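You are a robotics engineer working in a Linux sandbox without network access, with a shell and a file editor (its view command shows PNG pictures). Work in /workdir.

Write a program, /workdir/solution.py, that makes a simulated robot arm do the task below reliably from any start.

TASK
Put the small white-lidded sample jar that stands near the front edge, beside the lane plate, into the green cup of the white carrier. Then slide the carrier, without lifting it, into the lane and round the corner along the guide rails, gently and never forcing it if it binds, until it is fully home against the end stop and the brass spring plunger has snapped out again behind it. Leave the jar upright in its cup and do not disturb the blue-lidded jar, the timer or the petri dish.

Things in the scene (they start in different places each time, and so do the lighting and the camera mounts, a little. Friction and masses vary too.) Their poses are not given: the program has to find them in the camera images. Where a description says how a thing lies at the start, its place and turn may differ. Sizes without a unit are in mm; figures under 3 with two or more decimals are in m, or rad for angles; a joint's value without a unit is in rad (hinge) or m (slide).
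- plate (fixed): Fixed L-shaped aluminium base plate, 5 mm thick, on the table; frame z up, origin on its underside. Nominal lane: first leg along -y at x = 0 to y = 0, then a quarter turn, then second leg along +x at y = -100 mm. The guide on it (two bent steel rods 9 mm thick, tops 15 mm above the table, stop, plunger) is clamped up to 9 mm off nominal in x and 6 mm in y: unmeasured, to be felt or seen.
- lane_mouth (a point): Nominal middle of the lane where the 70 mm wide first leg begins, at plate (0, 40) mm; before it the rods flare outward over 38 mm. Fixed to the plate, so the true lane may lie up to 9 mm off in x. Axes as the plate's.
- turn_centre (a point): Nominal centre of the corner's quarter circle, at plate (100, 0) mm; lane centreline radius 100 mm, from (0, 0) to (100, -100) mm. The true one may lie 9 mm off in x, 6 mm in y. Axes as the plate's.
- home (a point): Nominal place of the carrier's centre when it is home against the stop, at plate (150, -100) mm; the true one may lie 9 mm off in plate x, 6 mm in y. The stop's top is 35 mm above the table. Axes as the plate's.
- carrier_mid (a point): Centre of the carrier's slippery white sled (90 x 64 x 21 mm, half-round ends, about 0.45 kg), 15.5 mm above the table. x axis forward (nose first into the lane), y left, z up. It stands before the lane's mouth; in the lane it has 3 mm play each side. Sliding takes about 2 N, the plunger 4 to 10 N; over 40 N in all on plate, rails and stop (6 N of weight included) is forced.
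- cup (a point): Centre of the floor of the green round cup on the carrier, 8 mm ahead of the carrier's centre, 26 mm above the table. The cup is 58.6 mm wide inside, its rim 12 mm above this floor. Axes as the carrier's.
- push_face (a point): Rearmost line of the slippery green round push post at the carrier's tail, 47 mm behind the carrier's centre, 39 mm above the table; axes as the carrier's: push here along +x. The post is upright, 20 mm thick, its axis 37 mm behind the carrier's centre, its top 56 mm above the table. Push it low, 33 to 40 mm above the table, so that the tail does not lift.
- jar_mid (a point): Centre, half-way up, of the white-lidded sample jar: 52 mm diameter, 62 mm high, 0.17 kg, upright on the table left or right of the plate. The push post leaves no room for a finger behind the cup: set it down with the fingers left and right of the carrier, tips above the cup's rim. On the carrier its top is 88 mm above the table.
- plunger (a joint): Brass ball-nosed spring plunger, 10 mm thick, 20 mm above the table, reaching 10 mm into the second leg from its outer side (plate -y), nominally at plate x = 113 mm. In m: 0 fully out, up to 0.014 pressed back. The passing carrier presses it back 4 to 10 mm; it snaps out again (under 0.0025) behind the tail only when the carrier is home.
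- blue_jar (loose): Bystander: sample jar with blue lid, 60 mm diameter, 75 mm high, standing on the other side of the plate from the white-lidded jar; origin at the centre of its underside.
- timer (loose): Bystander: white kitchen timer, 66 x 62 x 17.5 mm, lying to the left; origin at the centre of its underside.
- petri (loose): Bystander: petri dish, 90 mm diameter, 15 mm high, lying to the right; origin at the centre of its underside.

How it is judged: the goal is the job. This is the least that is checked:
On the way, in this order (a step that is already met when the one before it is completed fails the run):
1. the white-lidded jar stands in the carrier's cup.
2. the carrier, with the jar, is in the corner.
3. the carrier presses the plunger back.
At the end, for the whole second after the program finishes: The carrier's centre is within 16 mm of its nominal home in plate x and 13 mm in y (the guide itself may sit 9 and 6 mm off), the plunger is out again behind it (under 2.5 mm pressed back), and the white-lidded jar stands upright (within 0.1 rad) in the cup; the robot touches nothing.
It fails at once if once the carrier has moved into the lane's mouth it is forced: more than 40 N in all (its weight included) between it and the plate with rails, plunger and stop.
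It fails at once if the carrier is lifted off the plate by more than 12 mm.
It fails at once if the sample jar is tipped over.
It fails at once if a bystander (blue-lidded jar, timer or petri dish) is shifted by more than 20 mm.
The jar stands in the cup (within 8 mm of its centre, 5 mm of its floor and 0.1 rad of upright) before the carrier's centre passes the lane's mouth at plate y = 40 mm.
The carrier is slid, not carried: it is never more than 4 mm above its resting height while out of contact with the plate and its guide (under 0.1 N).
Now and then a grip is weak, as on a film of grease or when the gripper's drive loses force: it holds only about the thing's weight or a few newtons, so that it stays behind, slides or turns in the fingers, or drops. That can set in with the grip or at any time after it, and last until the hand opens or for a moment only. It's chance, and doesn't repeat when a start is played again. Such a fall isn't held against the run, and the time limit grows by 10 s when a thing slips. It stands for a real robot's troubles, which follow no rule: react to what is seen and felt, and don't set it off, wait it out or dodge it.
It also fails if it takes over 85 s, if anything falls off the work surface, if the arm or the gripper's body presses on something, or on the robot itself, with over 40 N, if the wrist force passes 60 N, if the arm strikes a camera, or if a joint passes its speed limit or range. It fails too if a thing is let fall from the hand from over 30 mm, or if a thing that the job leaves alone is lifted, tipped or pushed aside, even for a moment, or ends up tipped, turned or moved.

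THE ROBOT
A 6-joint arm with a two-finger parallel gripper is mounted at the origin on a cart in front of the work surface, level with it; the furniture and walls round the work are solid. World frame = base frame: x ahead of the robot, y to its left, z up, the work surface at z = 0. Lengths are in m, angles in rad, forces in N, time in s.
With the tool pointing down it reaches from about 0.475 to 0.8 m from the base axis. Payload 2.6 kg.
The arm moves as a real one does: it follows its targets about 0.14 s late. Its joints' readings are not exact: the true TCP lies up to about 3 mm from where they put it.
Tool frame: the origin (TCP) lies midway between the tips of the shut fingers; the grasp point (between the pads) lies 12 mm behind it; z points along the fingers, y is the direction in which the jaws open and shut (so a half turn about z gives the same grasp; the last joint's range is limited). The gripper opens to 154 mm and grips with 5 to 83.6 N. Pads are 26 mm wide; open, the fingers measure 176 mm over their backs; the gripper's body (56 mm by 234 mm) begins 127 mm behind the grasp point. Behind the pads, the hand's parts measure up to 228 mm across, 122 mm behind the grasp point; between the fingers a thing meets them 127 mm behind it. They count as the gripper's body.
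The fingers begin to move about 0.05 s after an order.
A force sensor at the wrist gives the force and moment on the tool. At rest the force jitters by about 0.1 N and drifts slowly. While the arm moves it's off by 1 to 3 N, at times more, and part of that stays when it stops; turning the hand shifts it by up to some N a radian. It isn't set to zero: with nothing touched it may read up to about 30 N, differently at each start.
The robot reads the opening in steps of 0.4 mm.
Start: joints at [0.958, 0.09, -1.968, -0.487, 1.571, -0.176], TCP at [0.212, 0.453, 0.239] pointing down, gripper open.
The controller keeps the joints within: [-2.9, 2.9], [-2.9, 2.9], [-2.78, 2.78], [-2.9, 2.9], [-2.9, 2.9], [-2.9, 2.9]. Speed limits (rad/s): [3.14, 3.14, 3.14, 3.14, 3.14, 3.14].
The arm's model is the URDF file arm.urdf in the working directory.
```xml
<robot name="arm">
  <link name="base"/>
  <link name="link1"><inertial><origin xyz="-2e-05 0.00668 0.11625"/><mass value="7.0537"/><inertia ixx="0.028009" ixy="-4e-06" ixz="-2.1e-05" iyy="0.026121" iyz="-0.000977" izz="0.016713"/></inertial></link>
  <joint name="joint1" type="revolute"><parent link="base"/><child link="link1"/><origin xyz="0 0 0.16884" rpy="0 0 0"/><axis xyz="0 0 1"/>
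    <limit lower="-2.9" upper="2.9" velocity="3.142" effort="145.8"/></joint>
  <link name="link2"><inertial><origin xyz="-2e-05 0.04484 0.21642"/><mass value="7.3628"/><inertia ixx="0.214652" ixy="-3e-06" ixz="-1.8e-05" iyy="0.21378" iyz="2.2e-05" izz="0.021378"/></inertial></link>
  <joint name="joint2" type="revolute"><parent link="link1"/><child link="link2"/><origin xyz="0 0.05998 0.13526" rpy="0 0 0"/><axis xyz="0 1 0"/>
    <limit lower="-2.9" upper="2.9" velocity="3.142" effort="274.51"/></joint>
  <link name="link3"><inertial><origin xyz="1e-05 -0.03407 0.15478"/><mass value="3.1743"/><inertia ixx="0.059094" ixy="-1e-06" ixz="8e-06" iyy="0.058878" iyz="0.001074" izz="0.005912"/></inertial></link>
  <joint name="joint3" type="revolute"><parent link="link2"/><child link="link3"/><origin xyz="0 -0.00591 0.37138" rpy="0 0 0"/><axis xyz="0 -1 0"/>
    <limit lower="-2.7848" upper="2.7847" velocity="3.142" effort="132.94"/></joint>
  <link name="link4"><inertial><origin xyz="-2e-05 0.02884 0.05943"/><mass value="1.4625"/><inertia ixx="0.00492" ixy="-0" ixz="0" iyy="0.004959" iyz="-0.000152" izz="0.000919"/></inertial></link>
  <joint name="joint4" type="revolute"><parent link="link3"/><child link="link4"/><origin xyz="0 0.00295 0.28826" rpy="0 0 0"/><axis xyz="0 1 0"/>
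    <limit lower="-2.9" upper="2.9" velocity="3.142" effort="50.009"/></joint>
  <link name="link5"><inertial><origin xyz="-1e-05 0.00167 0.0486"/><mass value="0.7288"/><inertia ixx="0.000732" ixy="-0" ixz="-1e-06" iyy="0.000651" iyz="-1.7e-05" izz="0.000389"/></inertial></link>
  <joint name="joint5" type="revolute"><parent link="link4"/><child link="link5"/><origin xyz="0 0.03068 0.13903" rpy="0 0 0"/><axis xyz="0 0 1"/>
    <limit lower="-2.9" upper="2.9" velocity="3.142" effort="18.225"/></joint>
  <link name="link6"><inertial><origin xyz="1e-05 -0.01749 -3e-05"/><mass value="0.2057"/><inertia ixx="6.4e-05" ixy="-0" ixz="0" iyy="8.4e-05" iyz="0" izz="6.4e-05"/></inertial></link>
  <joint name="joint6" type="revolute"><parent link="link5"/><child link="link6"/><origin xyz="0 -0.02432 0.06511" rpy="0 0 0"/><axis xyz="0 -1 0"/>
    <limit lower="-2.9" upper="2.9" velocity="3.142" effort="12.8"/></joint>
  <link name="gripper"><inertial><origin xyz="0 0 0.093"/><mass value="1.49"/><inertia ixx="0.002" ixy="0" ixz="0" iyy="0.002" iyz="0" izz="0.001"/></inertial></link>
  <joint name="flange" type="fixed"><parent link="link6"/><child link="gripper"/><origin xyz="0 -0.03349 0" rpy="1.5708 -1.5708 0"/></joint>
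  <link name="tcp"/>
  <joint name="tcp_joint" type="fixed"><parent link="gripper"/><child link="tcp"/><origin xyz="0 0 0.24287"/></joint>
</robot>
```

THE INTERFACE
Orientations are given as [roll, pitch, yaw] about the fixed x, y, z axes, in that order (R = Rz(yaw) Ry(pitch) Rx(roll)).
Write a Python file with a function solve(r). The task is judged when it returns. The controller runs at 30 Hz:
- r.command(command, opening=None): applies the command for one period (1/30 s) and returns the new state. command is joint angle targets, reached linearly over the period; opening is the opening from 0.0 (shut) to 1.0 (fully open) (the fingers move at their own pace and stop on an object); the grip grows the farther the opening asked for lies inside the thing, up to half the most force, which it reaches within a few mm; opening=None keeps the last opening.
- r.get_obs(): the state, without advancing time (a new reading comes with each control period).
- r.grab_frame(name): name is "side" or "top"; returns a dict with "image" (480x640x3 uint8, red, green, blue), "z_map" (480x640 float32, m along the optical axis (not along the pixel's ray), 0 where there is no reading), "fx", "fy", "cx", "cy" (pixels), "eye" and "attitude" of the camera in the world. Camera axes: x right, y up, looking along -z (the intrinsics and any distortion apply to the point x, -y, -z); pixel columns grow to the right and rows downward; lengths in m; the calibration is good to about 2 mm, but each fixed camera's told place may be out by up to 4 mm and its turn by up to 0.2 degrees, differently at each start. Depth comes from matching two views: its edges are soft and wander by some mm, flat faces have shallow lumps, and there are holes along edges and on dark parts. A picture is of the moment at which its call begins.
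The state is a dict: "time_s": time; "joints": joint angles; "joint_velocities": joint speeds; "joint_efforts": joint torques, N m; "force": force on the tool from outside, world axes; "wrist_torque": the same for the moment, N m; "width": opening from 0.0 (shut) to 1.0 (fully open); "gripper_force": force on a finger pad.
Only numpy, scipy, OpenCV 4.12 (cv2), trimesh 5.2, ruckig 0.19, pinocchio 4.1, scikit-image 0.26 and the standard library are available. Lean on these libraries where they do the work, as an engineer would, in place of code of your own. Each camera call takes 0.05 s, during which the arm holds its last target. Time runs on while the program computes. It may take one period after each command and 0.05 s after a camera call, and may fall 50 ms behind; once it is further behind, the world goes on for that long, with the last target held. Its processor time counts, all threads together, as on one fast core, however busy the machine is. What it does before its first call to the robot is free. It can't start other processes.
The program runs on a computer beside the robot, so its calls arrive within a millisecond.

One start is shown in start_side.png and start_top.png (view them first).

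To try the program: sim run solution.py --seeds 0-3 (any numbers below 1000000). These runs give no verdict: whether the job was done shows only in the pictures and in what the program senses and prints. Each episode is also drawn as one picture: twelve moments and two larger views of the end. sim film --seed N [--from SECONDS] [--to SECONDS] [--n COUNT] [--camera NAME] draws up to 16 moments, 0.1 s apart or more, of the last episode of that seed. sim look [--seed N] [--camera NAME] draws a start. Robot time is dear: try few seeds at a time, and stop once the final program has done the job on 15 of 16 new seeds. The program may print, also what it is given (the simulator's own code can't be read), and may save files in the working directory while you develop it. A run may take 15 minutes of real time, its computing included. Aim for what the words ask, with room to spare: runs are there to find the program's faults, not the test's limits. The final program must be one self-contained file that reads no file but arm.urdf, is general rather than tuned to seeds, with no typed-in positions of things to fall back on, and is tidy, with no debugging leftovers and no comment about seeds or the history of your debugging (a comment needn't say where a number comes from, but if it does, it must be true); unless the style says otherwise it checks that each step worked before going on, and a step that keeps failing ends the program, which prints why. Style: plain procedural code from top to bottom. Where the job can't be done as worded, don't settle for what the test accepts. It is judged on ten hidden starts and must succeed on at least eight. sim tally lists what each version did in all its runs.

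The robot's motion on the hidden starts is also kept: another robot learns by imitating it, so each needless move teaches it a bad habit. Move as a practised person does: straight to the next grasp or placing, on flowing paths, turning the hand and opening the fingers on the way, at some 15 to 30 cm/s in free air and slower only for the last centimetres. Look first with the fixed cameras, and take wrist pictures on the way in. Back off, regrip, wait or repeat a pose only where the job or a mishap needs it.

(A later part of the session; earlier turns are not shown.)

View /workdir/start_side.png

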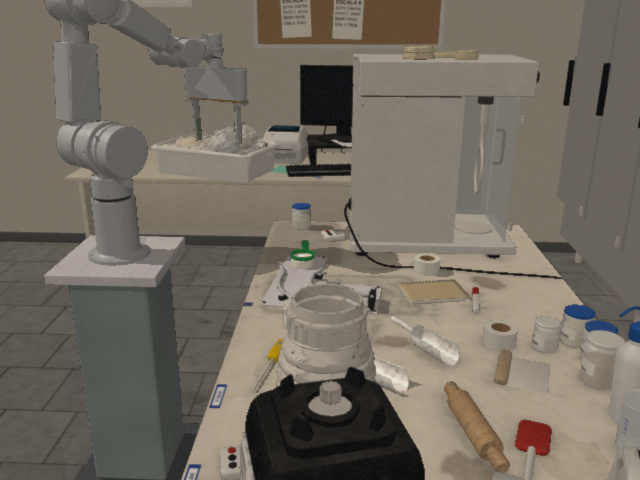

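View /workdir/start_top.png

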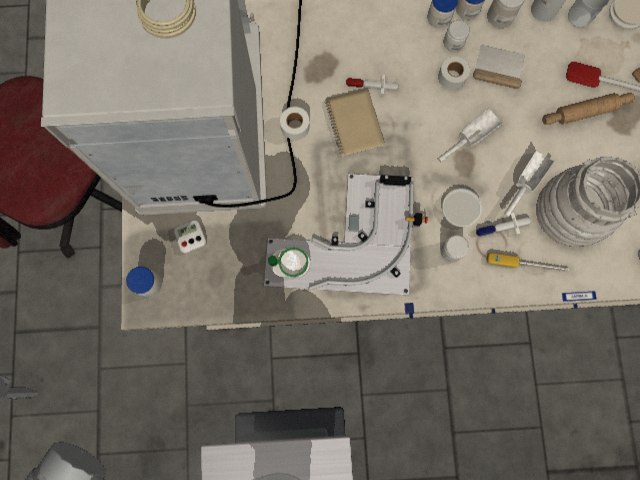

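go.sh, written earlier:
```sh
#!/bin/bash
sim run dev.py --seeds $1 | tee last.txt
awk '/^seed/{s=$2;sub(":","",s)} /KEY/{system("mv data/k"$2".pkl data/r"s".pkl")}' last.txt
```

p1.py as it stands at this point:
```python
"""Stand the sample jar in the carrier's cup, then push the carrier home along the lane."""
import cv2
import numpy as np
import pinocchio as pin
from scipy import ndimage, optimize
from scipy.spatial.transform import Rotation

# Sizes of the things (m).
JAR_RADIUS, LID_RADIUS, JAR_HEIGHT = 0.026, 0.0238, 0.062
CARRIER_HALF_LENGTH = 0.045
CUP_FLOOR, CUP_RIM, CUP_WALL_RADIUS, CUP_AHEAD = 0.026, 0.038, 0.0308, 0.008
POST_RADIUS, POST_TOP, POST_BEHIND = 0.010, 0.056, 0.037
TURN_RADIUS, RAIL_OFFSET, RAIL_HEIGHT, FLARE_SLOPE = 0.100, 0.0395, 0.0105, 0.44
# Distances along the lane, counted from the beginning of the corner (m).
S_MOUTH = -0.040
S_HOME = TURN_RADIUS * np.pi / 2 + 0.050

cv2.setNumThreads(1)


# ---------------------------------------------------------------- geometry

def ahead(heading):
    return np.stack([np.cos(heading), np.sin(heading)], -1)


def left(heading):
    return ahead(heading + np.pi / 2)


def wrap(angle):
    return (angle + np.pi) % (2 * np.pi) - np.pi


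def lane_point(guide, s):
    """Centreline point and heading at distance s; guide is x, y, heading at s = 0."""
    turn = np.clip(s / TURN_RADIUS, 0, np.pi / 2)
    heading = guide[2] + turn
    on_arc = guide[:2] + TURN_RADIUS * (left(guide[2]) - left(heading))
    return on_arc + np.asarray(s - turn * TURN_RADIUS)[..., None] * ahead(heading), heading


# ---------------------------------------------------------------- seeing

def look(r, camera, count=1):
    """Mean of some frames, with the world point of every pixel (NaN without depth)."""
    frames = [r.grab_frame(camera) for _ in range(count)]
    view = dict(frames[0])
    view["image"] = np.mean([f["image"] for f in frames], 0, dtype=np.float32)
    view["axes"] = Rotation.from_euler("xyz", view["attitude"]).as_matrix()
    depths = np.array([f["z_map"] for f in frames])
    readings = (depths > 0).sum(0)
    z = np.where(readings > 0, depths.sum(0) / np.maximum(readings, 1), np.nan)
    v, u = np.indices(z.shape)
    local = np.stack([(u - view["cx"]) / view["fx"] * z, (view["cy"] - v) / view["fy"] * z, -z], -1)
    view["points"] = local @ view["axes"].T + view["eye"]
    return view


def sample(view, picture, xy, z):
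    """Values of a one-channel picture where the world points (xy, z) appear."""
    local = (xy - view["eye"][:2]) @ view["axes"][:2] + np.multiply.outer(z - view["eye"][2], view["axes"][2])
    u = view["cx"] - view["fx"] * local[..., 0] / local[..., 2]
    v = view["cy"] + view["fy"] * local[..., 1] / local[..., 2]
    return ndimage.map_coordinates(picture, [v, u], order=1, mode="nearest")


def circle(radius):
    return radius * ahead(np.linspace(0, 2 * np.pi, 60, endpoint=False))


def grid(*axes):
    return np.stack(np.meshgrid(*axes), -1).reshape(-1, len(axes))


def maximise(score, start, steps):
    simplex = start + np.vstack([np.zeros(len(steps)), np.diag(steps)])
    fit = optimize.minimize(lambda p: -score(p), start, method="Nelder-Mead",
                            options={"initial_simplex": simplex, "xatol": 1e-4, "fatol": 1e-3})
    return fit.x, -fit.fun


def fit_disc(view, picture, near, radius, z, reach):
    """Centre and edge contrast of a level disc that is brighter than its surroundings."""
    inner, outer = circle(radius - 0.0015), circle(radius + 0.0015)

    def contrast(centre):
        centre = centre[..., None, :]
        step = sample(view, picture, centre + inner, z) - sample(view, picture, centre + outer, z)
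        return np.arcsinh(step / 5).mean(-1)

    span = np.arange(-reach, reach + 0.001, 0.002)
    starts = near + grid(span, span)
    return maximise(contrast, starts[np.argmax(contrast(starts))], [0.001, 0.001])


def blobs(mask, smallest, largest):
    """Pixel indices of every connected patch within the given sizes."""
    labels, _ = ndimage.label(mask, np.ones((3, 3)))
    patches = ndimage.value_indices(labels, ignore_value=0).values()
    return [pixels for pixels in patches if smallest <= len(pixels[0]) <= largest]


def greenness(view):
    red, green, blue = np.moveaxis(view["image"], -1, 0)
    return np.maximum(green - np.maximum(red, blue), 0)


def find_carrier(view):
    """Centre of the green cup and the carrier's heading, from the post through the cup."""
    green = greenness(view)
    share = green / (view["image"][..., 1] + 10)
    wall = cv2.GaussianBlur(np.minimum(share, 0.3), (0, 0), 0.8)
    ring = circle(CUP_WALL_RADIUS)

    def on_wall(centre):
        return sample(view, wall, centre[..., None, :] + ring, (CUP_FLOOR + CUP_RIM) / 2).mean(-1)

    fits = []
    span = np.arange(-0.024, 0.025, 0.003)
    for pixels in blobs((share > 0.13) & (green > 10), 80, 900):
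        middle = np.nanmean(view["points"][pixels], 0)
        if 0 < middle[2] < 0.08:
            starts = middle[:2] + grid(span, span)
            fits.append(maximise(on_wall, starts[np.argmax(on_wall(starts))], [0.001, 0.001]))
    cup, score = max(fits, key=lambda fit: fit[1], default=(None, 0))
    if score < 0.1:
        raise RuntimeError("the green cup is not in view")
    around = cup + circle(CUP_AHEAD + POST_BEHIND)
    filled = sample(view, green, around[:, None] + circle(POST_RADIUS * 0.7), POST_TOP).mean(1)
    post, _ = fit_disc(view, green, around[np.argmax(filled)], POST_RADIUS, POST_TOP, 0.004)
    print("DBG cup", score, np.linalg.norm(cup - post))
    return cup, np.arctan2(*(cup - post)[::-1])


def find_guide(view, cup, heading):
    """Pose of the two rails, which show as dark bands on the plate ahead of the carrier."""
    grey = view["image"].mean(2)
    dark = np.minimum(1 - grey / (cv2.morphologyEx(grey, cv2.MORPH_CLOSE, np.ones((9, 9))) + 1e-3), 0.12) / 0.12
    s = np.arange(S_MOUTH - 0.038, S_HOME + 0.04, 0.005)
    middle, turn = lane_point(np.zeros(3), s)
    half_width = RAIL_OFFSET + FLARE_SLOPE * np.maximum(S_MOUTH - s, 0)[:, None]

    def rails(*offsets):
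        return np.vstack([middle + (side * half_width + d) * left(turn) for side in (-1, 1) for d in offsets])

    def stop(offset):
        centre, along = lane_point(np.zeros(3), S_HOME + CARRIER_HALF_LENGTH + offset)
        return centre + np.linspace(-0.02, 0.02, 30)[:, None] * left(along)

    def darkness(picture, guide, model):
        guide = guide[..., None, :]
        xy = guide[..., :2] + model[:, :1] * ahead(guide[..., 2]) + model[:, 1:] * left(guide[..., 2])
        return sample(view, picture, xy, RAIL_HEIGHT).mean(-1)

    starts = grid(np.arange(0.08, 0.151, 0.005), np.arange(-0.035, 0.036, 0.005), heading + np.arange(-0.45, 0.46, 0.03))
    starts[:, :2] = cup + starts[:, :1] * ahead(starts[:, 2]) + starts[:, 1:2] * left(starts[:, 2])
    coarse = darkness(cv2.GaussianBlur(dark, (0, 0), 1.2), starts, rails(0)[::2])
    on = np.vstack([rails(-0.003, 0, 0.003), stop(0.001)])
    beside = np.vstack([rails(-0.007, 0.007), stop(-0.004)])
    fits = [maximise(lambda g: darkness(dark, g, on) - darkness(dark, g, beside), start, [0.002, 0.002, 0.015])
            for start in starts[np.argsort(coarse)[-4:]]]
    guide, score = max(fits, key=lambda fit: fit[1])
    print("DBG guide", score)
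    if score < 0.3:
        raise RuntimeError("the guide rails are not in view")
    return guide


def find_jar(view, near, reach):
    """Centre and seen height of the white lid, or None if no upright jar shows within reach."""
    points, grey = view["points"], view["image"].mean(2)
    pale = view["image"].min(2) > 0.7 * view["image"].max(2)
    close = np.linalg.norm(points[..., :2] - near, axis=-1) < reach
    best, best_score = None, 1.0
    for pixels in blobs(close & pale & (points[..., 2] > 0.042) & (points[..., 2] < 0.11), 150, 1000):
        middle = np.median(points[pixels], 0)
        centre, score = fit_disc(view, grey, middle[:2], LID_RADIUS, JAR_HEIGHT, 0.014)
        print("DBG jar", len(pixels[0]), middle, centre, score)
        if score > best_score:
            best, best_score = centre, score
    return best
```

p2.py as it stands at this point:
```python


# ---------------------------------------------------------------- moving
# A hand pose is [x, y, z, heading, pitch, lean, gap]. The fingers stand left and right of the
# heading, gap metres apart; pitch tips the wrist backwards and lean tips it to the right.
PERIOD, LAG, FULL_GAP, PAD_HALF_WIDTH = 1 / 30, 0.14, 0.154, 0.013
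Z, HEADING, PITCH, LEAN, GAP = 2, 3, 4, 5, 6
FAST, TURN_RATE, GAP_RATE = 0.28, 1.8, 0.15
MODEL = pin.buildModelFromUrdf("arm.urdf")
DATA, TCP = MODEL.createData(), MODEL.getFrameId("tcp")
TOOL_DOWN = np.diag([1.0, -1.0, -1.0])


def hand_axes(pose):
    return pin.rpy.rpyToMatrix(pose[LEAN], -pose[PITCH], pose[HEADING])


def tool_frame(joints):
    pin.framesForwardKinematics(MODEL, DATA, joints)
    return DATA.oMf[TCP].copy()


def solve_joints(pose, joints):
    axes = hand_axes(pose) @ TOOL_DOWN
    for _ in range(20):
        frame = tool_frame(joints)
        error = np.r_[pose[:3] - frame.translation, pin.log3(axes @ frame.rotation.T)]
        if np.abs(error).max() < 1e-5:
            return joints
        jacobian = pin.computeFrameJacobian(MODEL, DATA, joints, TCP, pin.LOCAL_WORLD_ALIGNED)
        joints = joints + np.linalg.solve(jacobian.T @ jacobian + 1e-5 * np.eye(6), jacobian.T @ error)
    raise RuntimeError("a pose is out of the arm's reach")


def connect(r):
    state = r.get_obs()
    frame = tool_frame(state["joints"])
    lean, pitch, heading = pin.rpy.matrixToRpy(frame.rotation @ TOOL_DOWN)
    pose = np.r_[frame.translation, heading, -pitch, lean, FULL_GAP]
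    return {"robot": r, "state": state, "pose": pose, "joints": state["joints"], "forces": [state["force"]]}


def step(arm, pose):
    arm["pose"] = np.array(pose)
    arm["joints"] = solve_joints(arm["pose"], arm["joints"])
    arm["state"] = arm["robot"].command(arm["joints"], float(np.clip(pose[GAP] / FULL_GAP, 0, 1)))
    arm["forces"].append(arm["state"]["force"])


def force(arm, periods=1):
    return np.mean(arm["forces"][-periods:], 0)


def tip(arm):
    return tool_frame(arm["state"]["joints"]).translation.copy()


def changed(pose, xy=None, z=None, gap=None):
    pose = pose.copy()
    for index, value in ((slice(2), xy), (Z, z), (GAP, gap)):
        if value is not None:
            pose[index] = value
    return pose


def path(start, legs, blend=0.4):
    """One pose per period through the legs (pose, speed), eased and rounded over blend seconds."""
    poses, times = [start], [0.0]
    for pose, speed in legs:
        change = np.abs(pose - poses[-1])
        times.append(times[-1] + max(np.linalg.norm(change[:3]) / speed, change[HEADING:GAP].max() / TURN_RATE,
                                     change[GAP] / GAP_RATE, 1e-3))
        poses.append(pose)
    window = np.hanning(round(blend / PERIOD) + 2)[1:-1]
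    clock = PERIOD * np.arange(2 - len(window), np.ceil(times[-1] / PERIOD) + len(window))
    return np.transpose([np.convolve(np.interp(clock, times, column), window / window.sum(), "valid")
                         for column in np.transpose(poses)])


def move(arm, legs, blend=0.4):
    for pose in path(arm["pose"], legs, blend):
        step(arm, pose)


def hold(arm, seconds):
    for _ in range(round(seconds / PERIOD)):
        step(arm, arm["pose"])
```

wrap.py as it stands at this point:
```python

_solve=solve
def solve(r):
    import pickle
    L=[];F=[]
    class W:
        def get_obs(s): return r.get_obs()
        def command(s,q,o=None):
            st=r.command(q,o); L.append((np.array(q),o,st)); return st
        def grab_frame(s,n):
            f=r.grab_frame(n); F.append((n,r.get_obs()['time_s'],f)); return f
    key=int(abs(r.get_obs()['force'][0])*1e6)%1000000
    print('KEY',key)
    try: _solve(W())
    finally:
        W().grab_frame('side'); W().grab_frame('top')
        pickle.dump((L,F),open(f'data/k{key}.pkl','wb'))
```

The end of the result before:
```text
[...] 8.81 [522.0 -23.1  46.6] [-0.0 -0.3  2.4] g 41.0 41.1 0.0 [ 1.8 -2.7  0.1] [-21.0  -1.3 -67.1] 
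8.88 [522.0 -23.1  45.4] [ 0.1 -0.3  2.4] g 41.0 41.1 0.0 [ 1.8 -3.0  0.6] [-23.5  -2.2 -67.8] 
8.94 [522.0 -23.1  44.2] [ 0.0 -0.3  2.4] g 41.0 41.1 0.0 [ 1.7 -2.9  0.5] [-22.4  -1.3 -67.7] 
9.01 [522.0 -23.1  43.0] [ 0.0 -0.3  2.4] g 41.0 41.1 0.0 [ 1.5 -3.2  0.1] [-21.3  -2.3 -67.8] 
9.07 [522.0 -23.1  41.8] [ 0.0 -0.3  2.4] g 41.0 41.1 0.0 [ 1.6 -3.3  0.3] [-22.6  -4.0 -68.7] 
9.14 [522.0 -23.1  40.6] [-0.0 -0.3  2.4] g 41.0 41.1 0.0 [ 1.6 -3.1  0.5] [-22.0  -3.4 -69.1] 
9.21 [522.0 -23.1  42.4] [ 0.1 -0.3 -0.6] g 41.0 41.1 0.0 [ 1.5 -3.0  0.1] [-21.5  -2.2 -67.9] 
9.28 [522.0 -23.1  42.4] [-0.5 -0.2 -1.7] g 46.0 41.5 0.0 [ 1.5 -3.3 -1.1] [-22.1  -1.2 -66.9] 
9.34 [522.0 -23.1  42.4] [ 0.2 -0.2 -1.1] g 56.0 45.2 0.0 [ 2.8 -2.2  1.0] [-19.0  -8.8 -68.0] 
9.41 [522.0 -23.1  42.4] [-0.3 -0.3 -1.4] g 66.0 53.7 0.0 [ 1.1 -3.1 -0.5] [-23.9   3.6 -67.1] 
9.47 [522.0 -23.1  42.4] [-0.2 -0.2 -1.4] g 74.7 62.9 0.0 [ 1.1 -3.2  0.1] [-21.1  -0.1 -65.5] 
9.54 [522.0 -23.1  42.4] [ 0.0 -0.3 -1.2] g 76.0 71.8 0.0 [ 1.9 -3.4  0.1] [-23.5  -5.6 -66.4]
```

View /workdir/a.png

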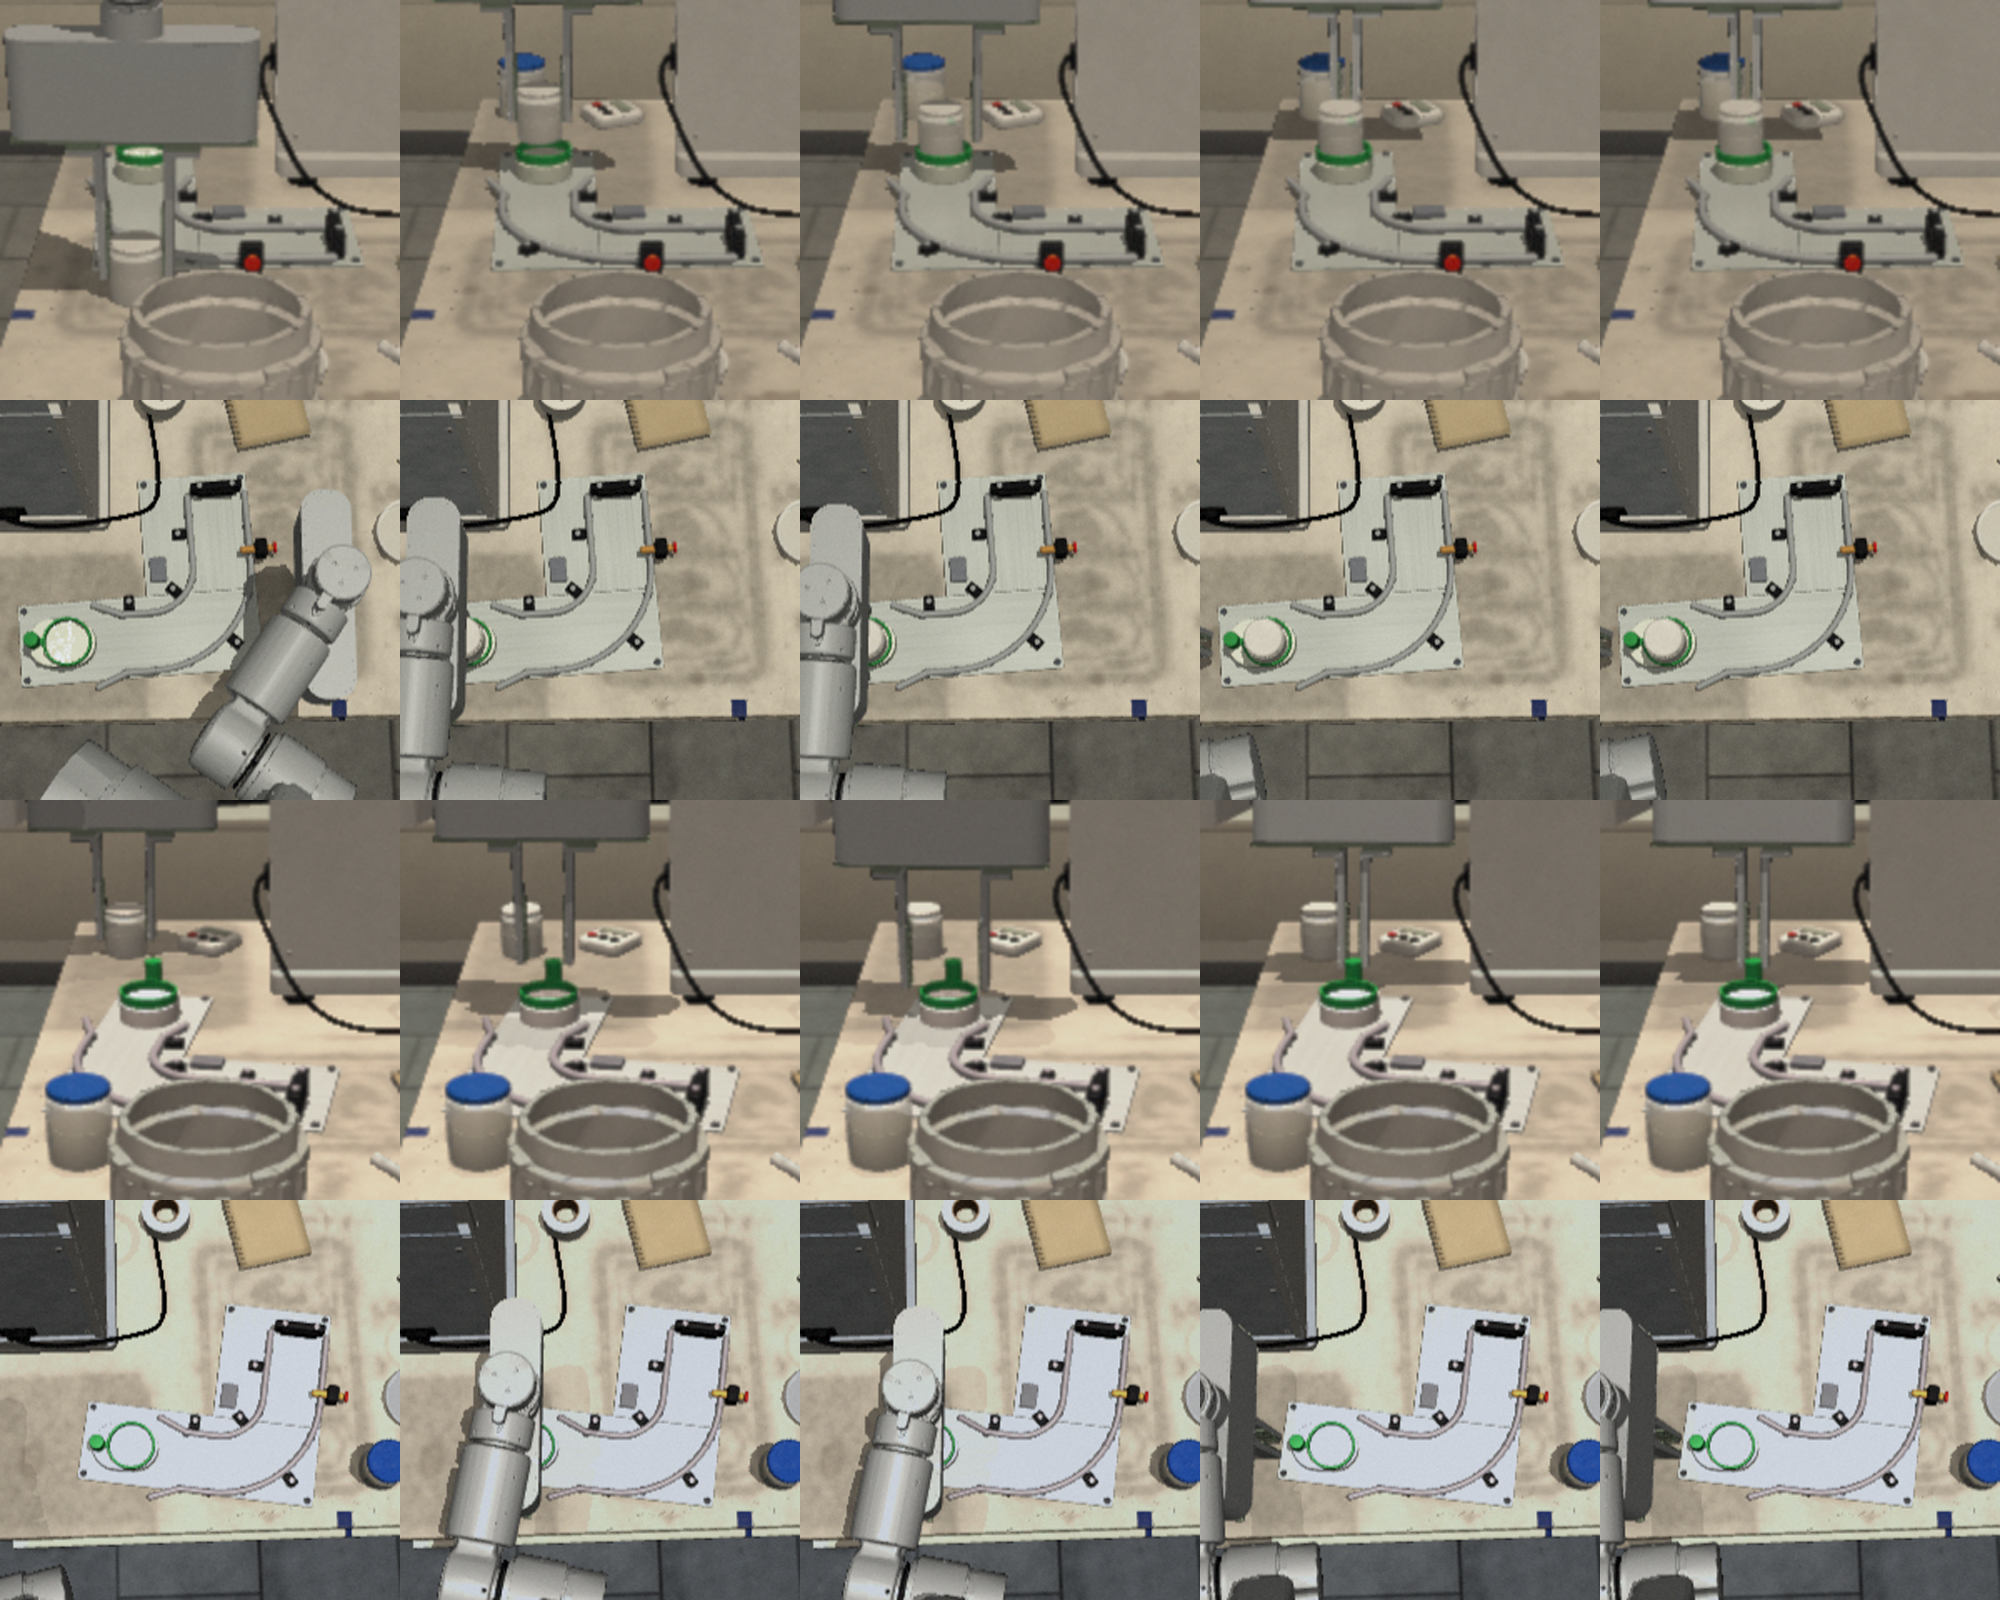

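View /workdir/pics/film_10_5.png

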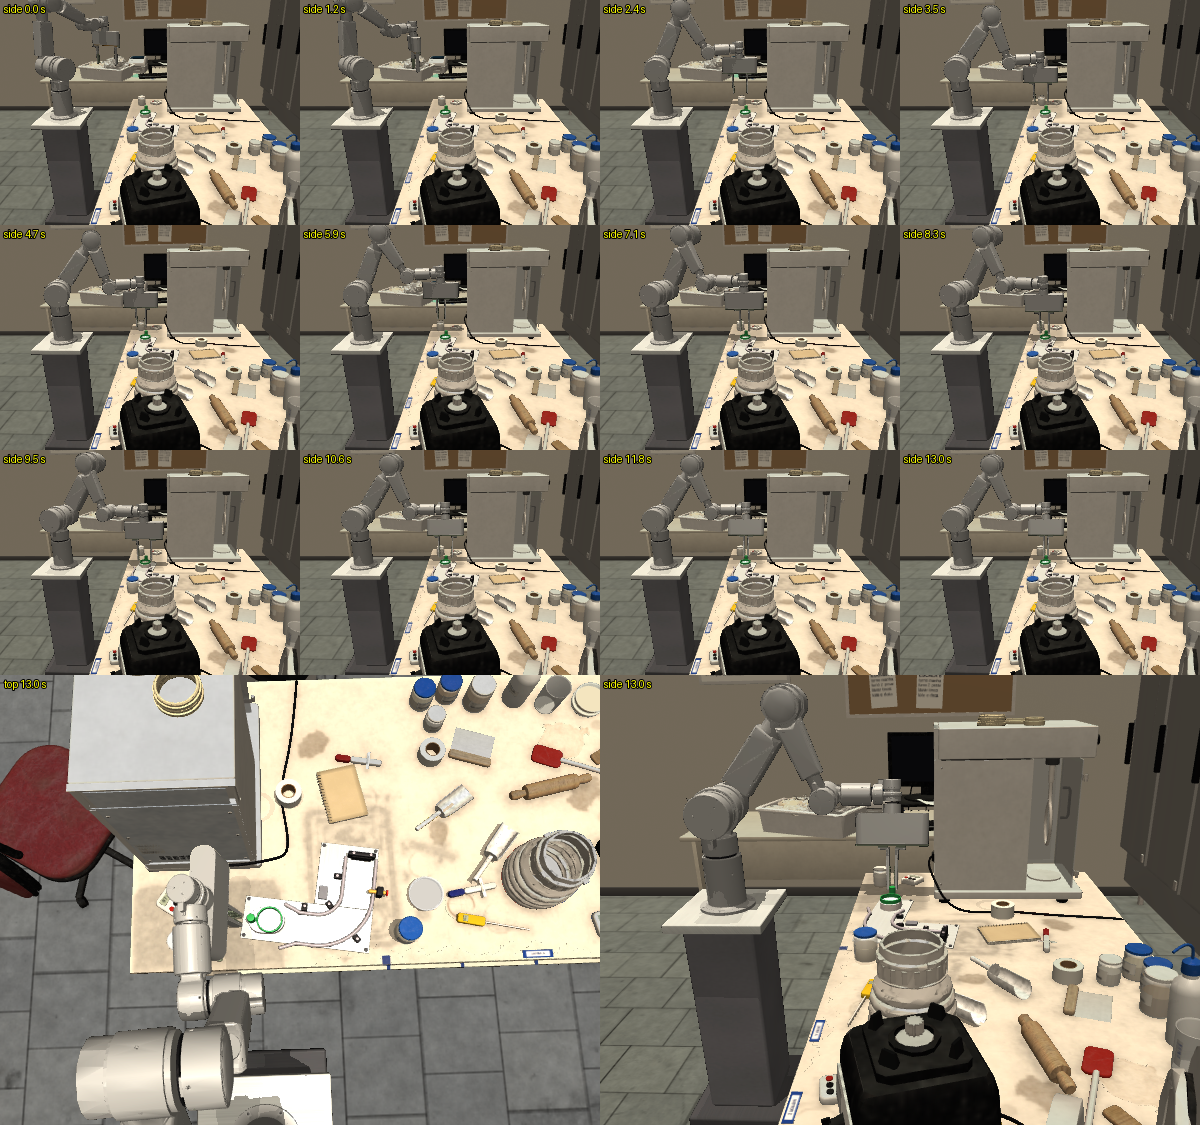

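```bash
cd /workdir; python3 - <<'E'
s=open('p1.py').read()
s=s.replace("if score < 0.1:","if score < 0.08:")
a=s.index("def find_jar")
s=s[:a]+'''def ground_height(guide, xy):
    """Height of what a jar at xy stands on: the plate in and beside the lane, else the table."""
    middle, _ = lane_point(guide, np.arange(-0.13, S_HOME, 0.005))
    return PLATE_TOP if np.linalg.norm(middle - xy, axis=1).min() < 0.06 else 0.0


def find_jar(view, guide, cup):
    """Centre of the underside of the white-lidded jar that stands by the lane or in the cup."""
    points, grey = view["points"], view["image"].mean(2)
    pale = view["image"].min(2) > 0.7 * view["image"].max(2)
    offset = points[..., :2] - guide[:2]
    by_lane = (np.abs(offset @ ahead(guide[2])) < 0.55) & (np.abs(offset @ left(guide[2])) < 0.25)
    fits = []
    for pixels in blobs(by_lane & pale & (points[..., 2] > 0.042) & (points[..., 2] < 0.11), 150, 1000):
        top = np.median(points[pixels], 0)
        base = CUP_FLOOR if np.linalg.norm(top[:2] - cup) < JAR_RADIUS else ground_height(guide, top[:2])
        centre, score = fit_disc(view, grey, top[:2], LID_RADIUS, base + JAR_HEIGHT, 0.014)
        print("DBG jar", len(pixels[0]), top, centre, score)
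        fits.append((np.r_[centre, base], score))
    jar, score = max(fits, key=lambda fit: fit[1], default=(None, 0))
    if score < 1.0:
        raise RuntimeError("no upright white-lidded jar is in view")
    return jar


def knob_distance(view, guide):
    """How far the red knob on the plunger's outer end lies from the lane's centreline."""
    red, green, blue = np.moveaxis(view["image"], -1, 0)
    redness = np.maximum((red - 1.5 * np.maximum(green, blue)) / (red + 20), 0)
    centre, heading = lane_point(guide, S_PLUNGER)
    patch = grid(np.arange(-0.012, 0.012, 0.001), np.arange(0.06, 0.1, 0.0005))
    weight = sample(view, redness, centre + patch[:, :1] * ahead(heading) - patch[:, 1:] * left(heading), PLUNGER_HEIGHT)
    if weight.sum() < 1:
        raise RuntimeError("the plunger is not in view")
    return np.average(patch[:, 1], weights=weight ** 2)
'''
s=s.replace("S_HOME = TURN","S_PLUNGER = TURN_RADIUS * np.pi / 2 + 0.013\nS_HOME = TURN").replace("CARRIER_HALF_LENGTH = 0.045","CARRIER_HALF_LENGTH, PLATE_TOP, PLUNGER_HEIGHT = 0.045, 0.005, 0.020")
open('p1.py','w').write(s)
s=open('p2.py').read()
s=s.replace("PERIOD, LAG, FULL_GAP, PAD_HALF_WIDTH = 1 / 30, 0.14,","PERIOD, FULL_GAP, PAD_HALF_WIDTH = 1 / 30,")
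open('p2.py','w').write(s)
E
cat > p3.py <<'E'


def tall_things(view, guide):
    """Points round the lane that stand high enough to meet the gripper's body."""
    points = view["points"][::2, ::2].reshape(-1, 3)
    return points[(points[:, 2] > 0.12) & (points[:, 2] < 0.4)
                  & (np.linalg.norm(points[:, :2] - guide[:2], axis=1) < 0.45)]


def clearance(pose, obstacles):
    """Distance from the gripper's body to the obstacles, passing over a few stray points."""
    local = (obstacles - pose[:3]) @ hand_axes(pose) - BODY_CENTRE
    distances = np.linalg.norm(np.maximum(np.abs(local) - BODY_HALF_SIZE, 0), axis=1)
    return np.partition(distances, 5)[5] if len(distances) > 5 else np.inf


# ---------------------------------------------------------------- the jar
GRASP_HEIGHT, HOVER_HEIGHT = 0.022, 0.100  # of the fingertips over the jar's underside
OPEN_GAP, GRIP_GAP, CLOSING_RATE = 0.080, 0.042, 0.045
FIRM_GRIP = 20.0  # N on a pad


def choose_grasp(jar, cup, heading, obstacles):
    """The grasp squarest to the carrier that keeps the gripper's body clear at the jar and at the cup."""
    options = grid(np.linspace(-0.6, 0.6, 13), np.linspace(-0.3, 0.3, 7))
    for twist, pitch in options[np.argsort(np.linalg.norm(options, axis=1))]:
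        grasp = np.r_[jar[:2], jar[2] + GRASP_HEIGHT, heading + twist, pitch, 0, OPEN_GAP]
        wrist_in_range = abs(np.arctan2(jar[1], jar[0]) - grasp[HEADING]) < 2.8
        ends = grasp, changed(grasp, cup, CUP_FLOOR + GRASP_HEIGHT)
        if wrist_in_range and all(clearance(pose, obstacles) > BODY_MARGIN for pose in ends):
            return grasp
    raise RuntimeError("there is no room for the hand at the jar or at the cup")


def grip(arm):
    """Close on the jar. Returns where it stood relative to the hand's aim, told by the pad that touched first."""
    pose, across = arm["pose"], left(arm["pose"][HEADING])
    pushes, touched = [], False
    for gap in np.arange(pose[GAP], GRIP_GAP, -CLOSING_RATE * PERIOD):
        if not touched:
            free_width, free_force, free_tip = arm["state"]["width"], force(arm, 3), tip(arm)
        step(arm, changed(pose, gap=gap))
        touched = touched or arm["state"]["gripper_force"] > 0.05
        if touched and arm["state"]["gripper_force"] < 3:
            pushes.append((force(arm) - free_force)[:2] @ across)
    hold(arm, 0.1)
    slid = max((free_width - arm["state"]["width"]) * FULL_GAP - CLOSING_RATE * PERIOD / 2, 0) / 2
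    print("DBG grip", slid, np.round(pushes, 1), (free_tip[:2] - pose[:2]) @ across, arm["state"]["gripper_force"])
    return (np.sign(sum(pushes[:5])) * slid + (free_tip[:2] - pose[:2]) @ across) * across


def has_jar(arm):
    return arm["state"]["width"] * FULL_GAP > 0.047 and arm["state"]["gripper_force"] > 0.05


def is_firm(arm):
    return has_jar(arm) and arm["state"]["gripper_force"] > FIRM_GRIP


def lower(arm, legs, holding, blend=0.4):
    """Follow legs that end by setting the jar down. Returns "landed", "slipped", "bumped" or "airborne"."""
    end = legs[-1][0]
    for pose in path(arm["pose"], legs, blend):
        slow = np.linalg.norm(pose[:3] - arm["pose"][:3]) < 0.055 * PERIOD
        over_end = np.linalg.norm(pose[:2] - end[:2]) < 0.001 and pose[Z] < arm["pose"][Z]
        step(arm, pose)
        felt = force(arm) - np.median(arm["forces"][-15:], 0)
        if not holding(arm):
            return "slipped"
        if np.linalg.norm(felt) > 10 or (slow and over_end and felt[2] > 4.5):
            here = tip(arm)
            step(arm, changed(pose, None if over_end else here[:2], here[2] + 0.0005))
            return "landed" if over_end else "bumped"
    return "airborne"


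def carry_to_cup(arm, cup, heading):
    """Lift the jar over rails, rim and post, as far as they lie on the way, and lower it into the cup."""
    start = arm["pose"]

    def at(xy, underside):
        return changed(start, xy, underside + GRASP_HEIGHT)

    def descent(xy):
        return [(at(xy, CUP_RIM), 0.05), (at(xy, CUP_FLOOR + 0.004), 0.035), (at(xy, CUP_FLOOR - 0.012), 0.014)]

    distance = np.linalg.norm(cup - start[:2])
    way = (cup - start[:2]) / distance
    if way @ ahead(heading) > 0:
        height, level_run = POST_TOP + 0.014, min(distance, 0.105)
    else:
        height, level_run = CUP_RIM + 0.018, max(distance - 0.03, 0)
    legs = [(changed(start, z=start[Z] + 0.025), 0.15), (at(cup - level_run * way, height), 0.22), (at(cup, height), 0.24)]
    outcome = lower(arm, legs + descent(cup), is_firm)
    for shift in 0.004 * ahead(heading + np.pi / 2 * np.arange(4)):
        if outcome != "landed" or abs(tip(arm)[2] - GRASP_HEIGHT - CUP_RIM) > 0.004:
            return outcome
        print("the jar is on the cup's rim; trying beside")
        outcome = lower(arm, [(at(cup + shift, CUP_RIM + 0.006), 0.04)] + descent(cup + shift), is_firm, 0.2)
    return "bumped" if outcome == "landed" and tip(arm)[2] - GRASP_HEIGHT > CUP_RIM - 0.004 else outcome


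def set_down_nearby(arm, origin, guide, cup):
    """Stand a badly held jar on the nearest level spot: the table, the lane or, if given, the cup."""
    pose = arm["pose"]
    plate, _ = lane_point(guide, np.arange(-0.13, S_HOME, 0.005))
    lane, _ = lane_point(guide, np.arange(S_MOUTH, S_PLUNGER - 0.04, 0.005))
    spots = [origin] + [np.r_[xy, PLATE_TOP] for xy in lane] + ([] if cup is None else [np.r_[cup, CUP_FLOOR]])
    spots += [np.r_[xy, 0] for xy in np.linspace(origin[:2], pose[:2], 30)
              if np.linalg.norm(plate - xy, axis=1).min() > 0.11]
    spot = min(spots, key=lambda p: np.linalg.norm(p[:2] - pose[:2]))
    # A light grip lets a jar that has slid down give way as it lands.
    arm["pose"] = pose = changed(pose, gap=arm["state"]["width"] * FULL_GAP - 0.001)
    over = changed(pose, spot[:2], max(pose[Z], spot[2] + GRASP_HEIGHT + 0.008))
    lower(arm, [(over, 0.2), (changed(over, z=spot[2] + GRASP_HEIGHT + 0.008), 0.1),
                (changed(over, z=spot[2] + GRASP_HEIGHT), 0.03)], has_jar, 0.25)


def release(arm, gap=OPEN_GAP):
    move(arm, [(changed(arm["pose"], gap=gap), FAST)], 0.1)


def transfer_jar(arm, grasp, cup, heading, guide, bias):
    """One try at moving the jar into the cup. Returns whether it landed there, and the updated bias."""
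    grasp = changed(grasp, grasp[:2] + bias)
    move(arm, [(changed(grasp, z=grasp[Z] - GRASP_HEIGHT + HOVER_HEIGHT), FAST), (grasp, 0.15)], 0.55)
    hold(arm, 0.1)
    offset = grip(arm)
    if not has_jar(arm):
        print("the fingers missed the jar")
        return False, bias
    bias = bias + offset
    for _ in range(3):
        outcome = carry_to_cup(arm, cup + bias, heading)
        print("DBG carry", outcome, arm["state"]["time_s"], tip(arm), bias)
        if outcome == "landed":
            return True, bias
        print("the jar did not reach the cup:", outcome)
        if not has_jar(arm) or np.linalg.norm(tip(arm) - grasp[:3]) > 0.003:
            break
        move(arm, [(changed(grasp, gap=GRIP_GAP), 0.1)], 0.15)
        hold(arm, 0.15)
        release(arm, 0.062)
        hold(arm, 0.1)
        grip(arm)
    if has_jar(arm):
        set_down_nearby(arm, grasp[:3] - [0, 0, GRASP_HEIGHT], guide + np.r_[bias, 0],
                        None if outcome == "bumped" else cup + bias)
    return False, bias


# ---------------------------------------------------------------- the carrier
# The post is pushed in the notch between the slightly parted fingertips, which keeps it from sliding off.
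NOTCH_GAP, PUSH_HEIGHT, PUSH_PITCH, STAND_OFF = 0.013, 0.035, 0.2, 0.013
NOTCH_REACH = PAD_HALF_WIDTH * np.cos(PUSH_PITCH) + np.sqrt(POST_RADIUS ** 2 - (NOTCH_GAP / 2) ** 2)
SEAT_FORCE, BIND_FORCE, SIDE_FORCE = 7.0, 18.0, 4.0  # N
HOME_WINDOW = 0.010


def push_route(cup, heading, guide, obstacles):
    """Lane distances of the carrier's centre and the hand pose for each, from short of the post to past home."""
    post = cup - (CUP_AHEAD + POST_BEHIND) * ahead(heading) - guide[:2]
    s = np.arange(post @ ahead(guide[2]) + POST_BEHIND - STAND_OFF, S_HOME + 0.03, 0.001)
    centre, along = lane_point(guide, s)
    along = ndimage.gaussian_filter1d(along, 8, mode="nearest")
    aside = post @ left(guide[2]) * np.interp(s, [S_MOUTH - 0.05, S_MOUTH + 0.01], [1, 0])
    route = np.tile([0, 0, PUSH_HEIGHT, 0, PUSH_PITCH, 0, NOTCH_GAP], (len(s), 1))
    route[:, :2] = centre - (POST_BEHIND + NOTCH_REACH) * ahead(along) + aside[:, None] * left(along)
    route[:, HEADING] = along
    for lean in np.arange(0, 0.36, 0.05):
        route[:, LEAN] = lean * np.cos(along - guide[2])
        if all(clearance(pose, obstacles) > BODY_MARGIN for pose in route[s < S_HOME][::25]):
            return s, route
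    raise RuntimeError("there is no room for the hand along the lane")


def push(arm, distances, route, s):
    """Push on from lane distance s, yielding sideways. Returns where the carrier resisted or the route ended."""
    zero, speed, give, loads = None, 0.0, 0.0, []
    while s < distances[-1]:
        pose = np.array([np.interp(s, distances, column) for column in route.T])
        forward, sideways = ahead(pose[HEADING]), left(pose[HEADING])
        step(arm, changed(pose, pose[:2] + give * sideways))
        if len(loads) < 5:
            zero = force(arm, 5)
        felt = (force(arm, 2) - zero)[:2]
        load, side = -felt @ forward, felt @ sideways
        loads.append(load)
        behind = (pose[:2] - tip(arm)[:2]) @ forward
        seated = s - behind > S_HOME - HOME_WINDOW and load > min(loads[-30:]) + SEAT_FORCE
        DBG.append((arm["state"]["time_s"], (s - behind - S_HOME) * 1e3, load, side, (force(arm, 2) - zero)[2], give * 1e3, speed * 1e3, arm["state"]["width"] * 154))
        if seated or np.linalg.norm(felt) > BIND_FORCE:
            step(arm, changed(arm["pose"], arm["pose"][:2] - (behind + 0.001) * forward))
            return s - behind
        give = np.clip(give + 0.003 * PERIOD * (side - np.clip(side, -SIDE_FORCE, SIDE_FORCE)), -0.01, 0.01)
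        wanted = np.interp(s, [distances[0] + 0.02, distances[0] + 0.04, S_HOME - 0.095, S_HOME - 0.075,
                               S_HOME - 0.02, S_HOME - 0.005], [0.04, 0.08, 0.08, 0.045, 0.045, 0.01])
        wanted *= np.interp(np.linalg.norm(felt), [0.5 * BIND_FORCE, BIND_FORCE], [1, 0.2])
        speed = min(wanted, speed + 0.2 * PERIOD)
        s += speed * PERIOD
    return s


def slide_home(arm, distances, route):
    """Push to the stop; where the carrier binds, ease off and come again a little to one side."""
    s = distances[0]
    for aside in (0.0, 0.003, -0.003):
        shifted = route.copy()
        shifted[:, :2] += aside * left(route[:, HEADING])
        index = np.searchsorted(distances, s)
        move(arm, [(shifted[index], 0.06)], 0.15)
        s = push(arm, distances, shifted, distances[index])
        print("DBG push end", s - S_HOME, "max load/side", np.abs(DBG)[:, 2:4].max(0), "give", DBG[-1][5], "gap", np.max(DBG, 0)[7])
        if s > S_HOME + 2 * HOME_WINDOW:
            raise RuntimeError("the end stop was not felt")
        if s > S_HOME - HOME_WINDOW:
            return
        print("the carrier binds; easing off")
        s -= 0.008
    raise RuntimeError("the carrier keeps binding in the lane")


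# ---------------------------------------------------------------- the job

def in_cup(jar, cup):
    return np.linalg.norm(jar[:2] - cup) < 0.007


def do_job(r):
    arm = connect(r)
    view = look(r, "top", 2)
    cup, heading = find_carrier(view)
    guide = find_guide(view, cup, heading)
    jar = find_jar(view, guide, cup)
    obstacles = tall_things(view, guide)
    knob_at_rest = knob_distance(view, guide)
    bias = np.zeros(2)  # where the arm feels things minus where the camera sees them

    for _ in range(4):
        grasp = choose_grasp(jar, cup, heading, obstacles)
        print("DBG grasp", grasp, "twist", grasp[HEADING] - heading, "cup", cup, heading, guide)
        landed, bias = transfer_jar(arm, grasp, cup, heading, guide, bias)
        release(arm)
        pose = arm["pose"]
        if landed:
            # Draw the open fingers back past the post and narrow them behind it.
            _, route = push_route(cup + bias, heading, guide + np.r_[bias, 0], obstacles + np.r_[bias, 0])
            move(arm, [(changed(pose, pose[:2] - 0.066 * ahead(pose[HEADING])), 0.16), (route[0], 0.1)])
        else:
            # Rise and stand behind carrier and jar, out of the camera's way.
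            back = 0.15 + max((cup - pose[:2]) @ ahead(guide[2]), 0)
            aside = np.r_[cup - back * ahead(guide[2]) - 0.5 * back * left(guide[2]), 0.14, guide[2], 0, 0, OPEN_GAP]
            move(arm, [(changed(pose, z=0.13), 0.2), (aside, FAST)])
            hold(arm, 0.15)
        view = look(r, "top")
        cup, heading = find_carrier(view)
        jar = find_jar(view, guide, cup)
        print("DBG placed", cup, heading, jar[:2] - cup)
        if in_cup(jar, cup):
            break
    else:
        raise RuntimeError("the jar would not go into the cup")

    distances, route = push_route(cup + bias, heading, guide + np.r_[bias, 0], obstacles + np.r_[bias, 0])
    print("DBG lean", route[0, LEAN])
    if not landed:
        move(arm, [(changed(route[0], z=0.08), FAST), (route[0], 0.12)])
    slide_home(arm, distances, route)

    pose = arm["pose"]
    back = -ahead(pose[HEADING])
    move(arm, [(changed(pose, pose[:2] + 0.01 * back), 0.1), (changed(pose, pose[:2] + 0.13 * back, 0.1), FAST)])
    hold(arm, 0.15)
    view = look(r, "top", 2)
    home_cup, _ = lane_point(guide, S_HOME + CUP_AHEAD)
    print("DBG end", find_jar(view, guide, home_cup)[:2] - home_cup, knob_distance(view, guide) - knob_at_rest)
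    if np.linalg.norm(find_jar(view, guide, home_cup)[:2] - home_cup) > 0.012:
        raise RuntimeError("the jar is not seen at the end of the lane")
    if knob_distance(view, guide) - knob_at_rest > 0.0025:
        raise RuntimeError("the plunger has not snapped out")


def solve(r):
    try:
        do_job(r)
        print("done: the carrier is home with the jar, and the plunger is out")
    except RuntimeError as reason:
        print("stopped:", reason)
E
sed -i 's/^_solve=solve/DBG=[]; np.set_printoptions(precision=4,suppress=True,linewidth=200)\n_solve=solve/; s/pickle.dump((L,F)/F[0][2]["dbg"]=DBG; pickle.dump((L,F)/' wrap.py
cat > mk.sh <<'E'
cat p1.py p2.py p3.py > m.py; cat m.py $1 wrap.py > dev.py; grep -v DBG m.py > solution.py
E
sh mk.sh; ./go.sh 1,4
```

```text
seed 1: stopped at 0.39 s: the program stopped with an error, or used up its computing time (0.39 s, 0.19 s of it while the program computed)
  peaks (forces smoothed over 0.04 s; joint_speed as a share of its limit): {'wrist_N': 0.04, 'joint_speed': 0.0}
  printed:
    Traceback (most recent call last):
      File "/workdir/dev.py", line 595, in solve
        try: _solve(W())
             ~~~~~~^^^^^
      File "/workdir/dev.py", line 577, in solve
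        do_job(r)
        ~~~~~~^^^
      File "/workdir/dev.py", line 532, in do_job
        grasp = choose_grasp(jar, cup, heading, obstacles)
      File "/workdir/dev.py", line 322, in choose_grasp
        if wrist_in_range and all(clearance(pose, obstacles) > BODY_MARGIN for pose in ends):
                              ~~~^^^^^^^^^^^^^^^^^^^^^^^^^^^^^^^^^^^^^^^^^^^^^^^^^^^^^^^^^^^
      File "/workdir/dev.py", line 322, in <genexpr>
        if wrist_in_range and all(clearance(pose, obstacles) > BODY_MARGIN for pose in ends):
                                  ~~~~~~~~~^^^^^^^^^^^^^^^^^
      File "/workdir/dev.py", line 304, in clearance
        local = (obstacles - pose[:3]) @ hand_axes(pose) - BODY_CENTRE
                                                           ^^^^^^^^^^^
    NameError: name 'BODY_CENTRE' is not defined
    KEY 836921
    DBG cup 0.23078788816928864 0.04452875786236774
    DBG guide 0.5706361532211304
    DBG jar 406 [ 0.5229 -0.265   0.0538] [ 0.522  -0.2651] 2.775414228439331
seed 4: stopped at 0.38 s: the program stopped with an error, or used up its computing time (0.38 s, 0.18 s of it while the program computed)
  peaks (forces smoothed over 0.04 s; joint_speed as a share of its limit): {'wrist_N': 0.04, 'joint_speed': 0.0}
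  printed:
    Traceback (most recent call last):
      File "/workdir/dev.py", line 595, in solve
        try: _solve(W())
             ~~~~~~^^^^^
      File "/workdir/dev.py", line 577, in solve
        do_job(r)
        ~~~~~~^^^
      File "/workdir/dev.py", line 532, in do_job
        grasp = choose_grasp(jar, cup, heading, obstacles)
      File "/workdir/dev.py", line 322, in choose_grasp
        if wrist_in_range and all(clearance(pose, obstacles) > BODY_MARGIN for pose in ends):
                              ~~~^^^^^^^^^^^^^^^^^^^^^^^^^^^^^^^^^^^^^^^^^^^^^^^^^^^^^^^^^^^
      File "/workdir/dev.py", line 322, in <genexpr>
        if wrist_in_range and all(clearance(pose, obstacles) > BODY_MARGIN for pose in ends):
                                  ~~~~~~~~~^^^^^^^^^^^^^^^^^
      File "/workdir/dev.py", line 304, in clearance
        local = (obstacles - pose[:3]) @ hand_axes(pose) - BODY_CENTRE
                                                           ^^^^^^^^^^^
    NameError: name 'BODY_CENTRE' is not defined
    KEY 497582
    DBG cup 0.21332743763923645 0.04427948563702183
    DBG guide 0.553462564945221
    DBG jar 298 [ 0.6197 -0.6192  0.0794] [ 0.6121 -0.6319] 0.4046644866466522
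    DBG jar 432 [0.493  0.2452 0.056 ] [0.4957 0.2439] 2.696047067642212
2 run
```

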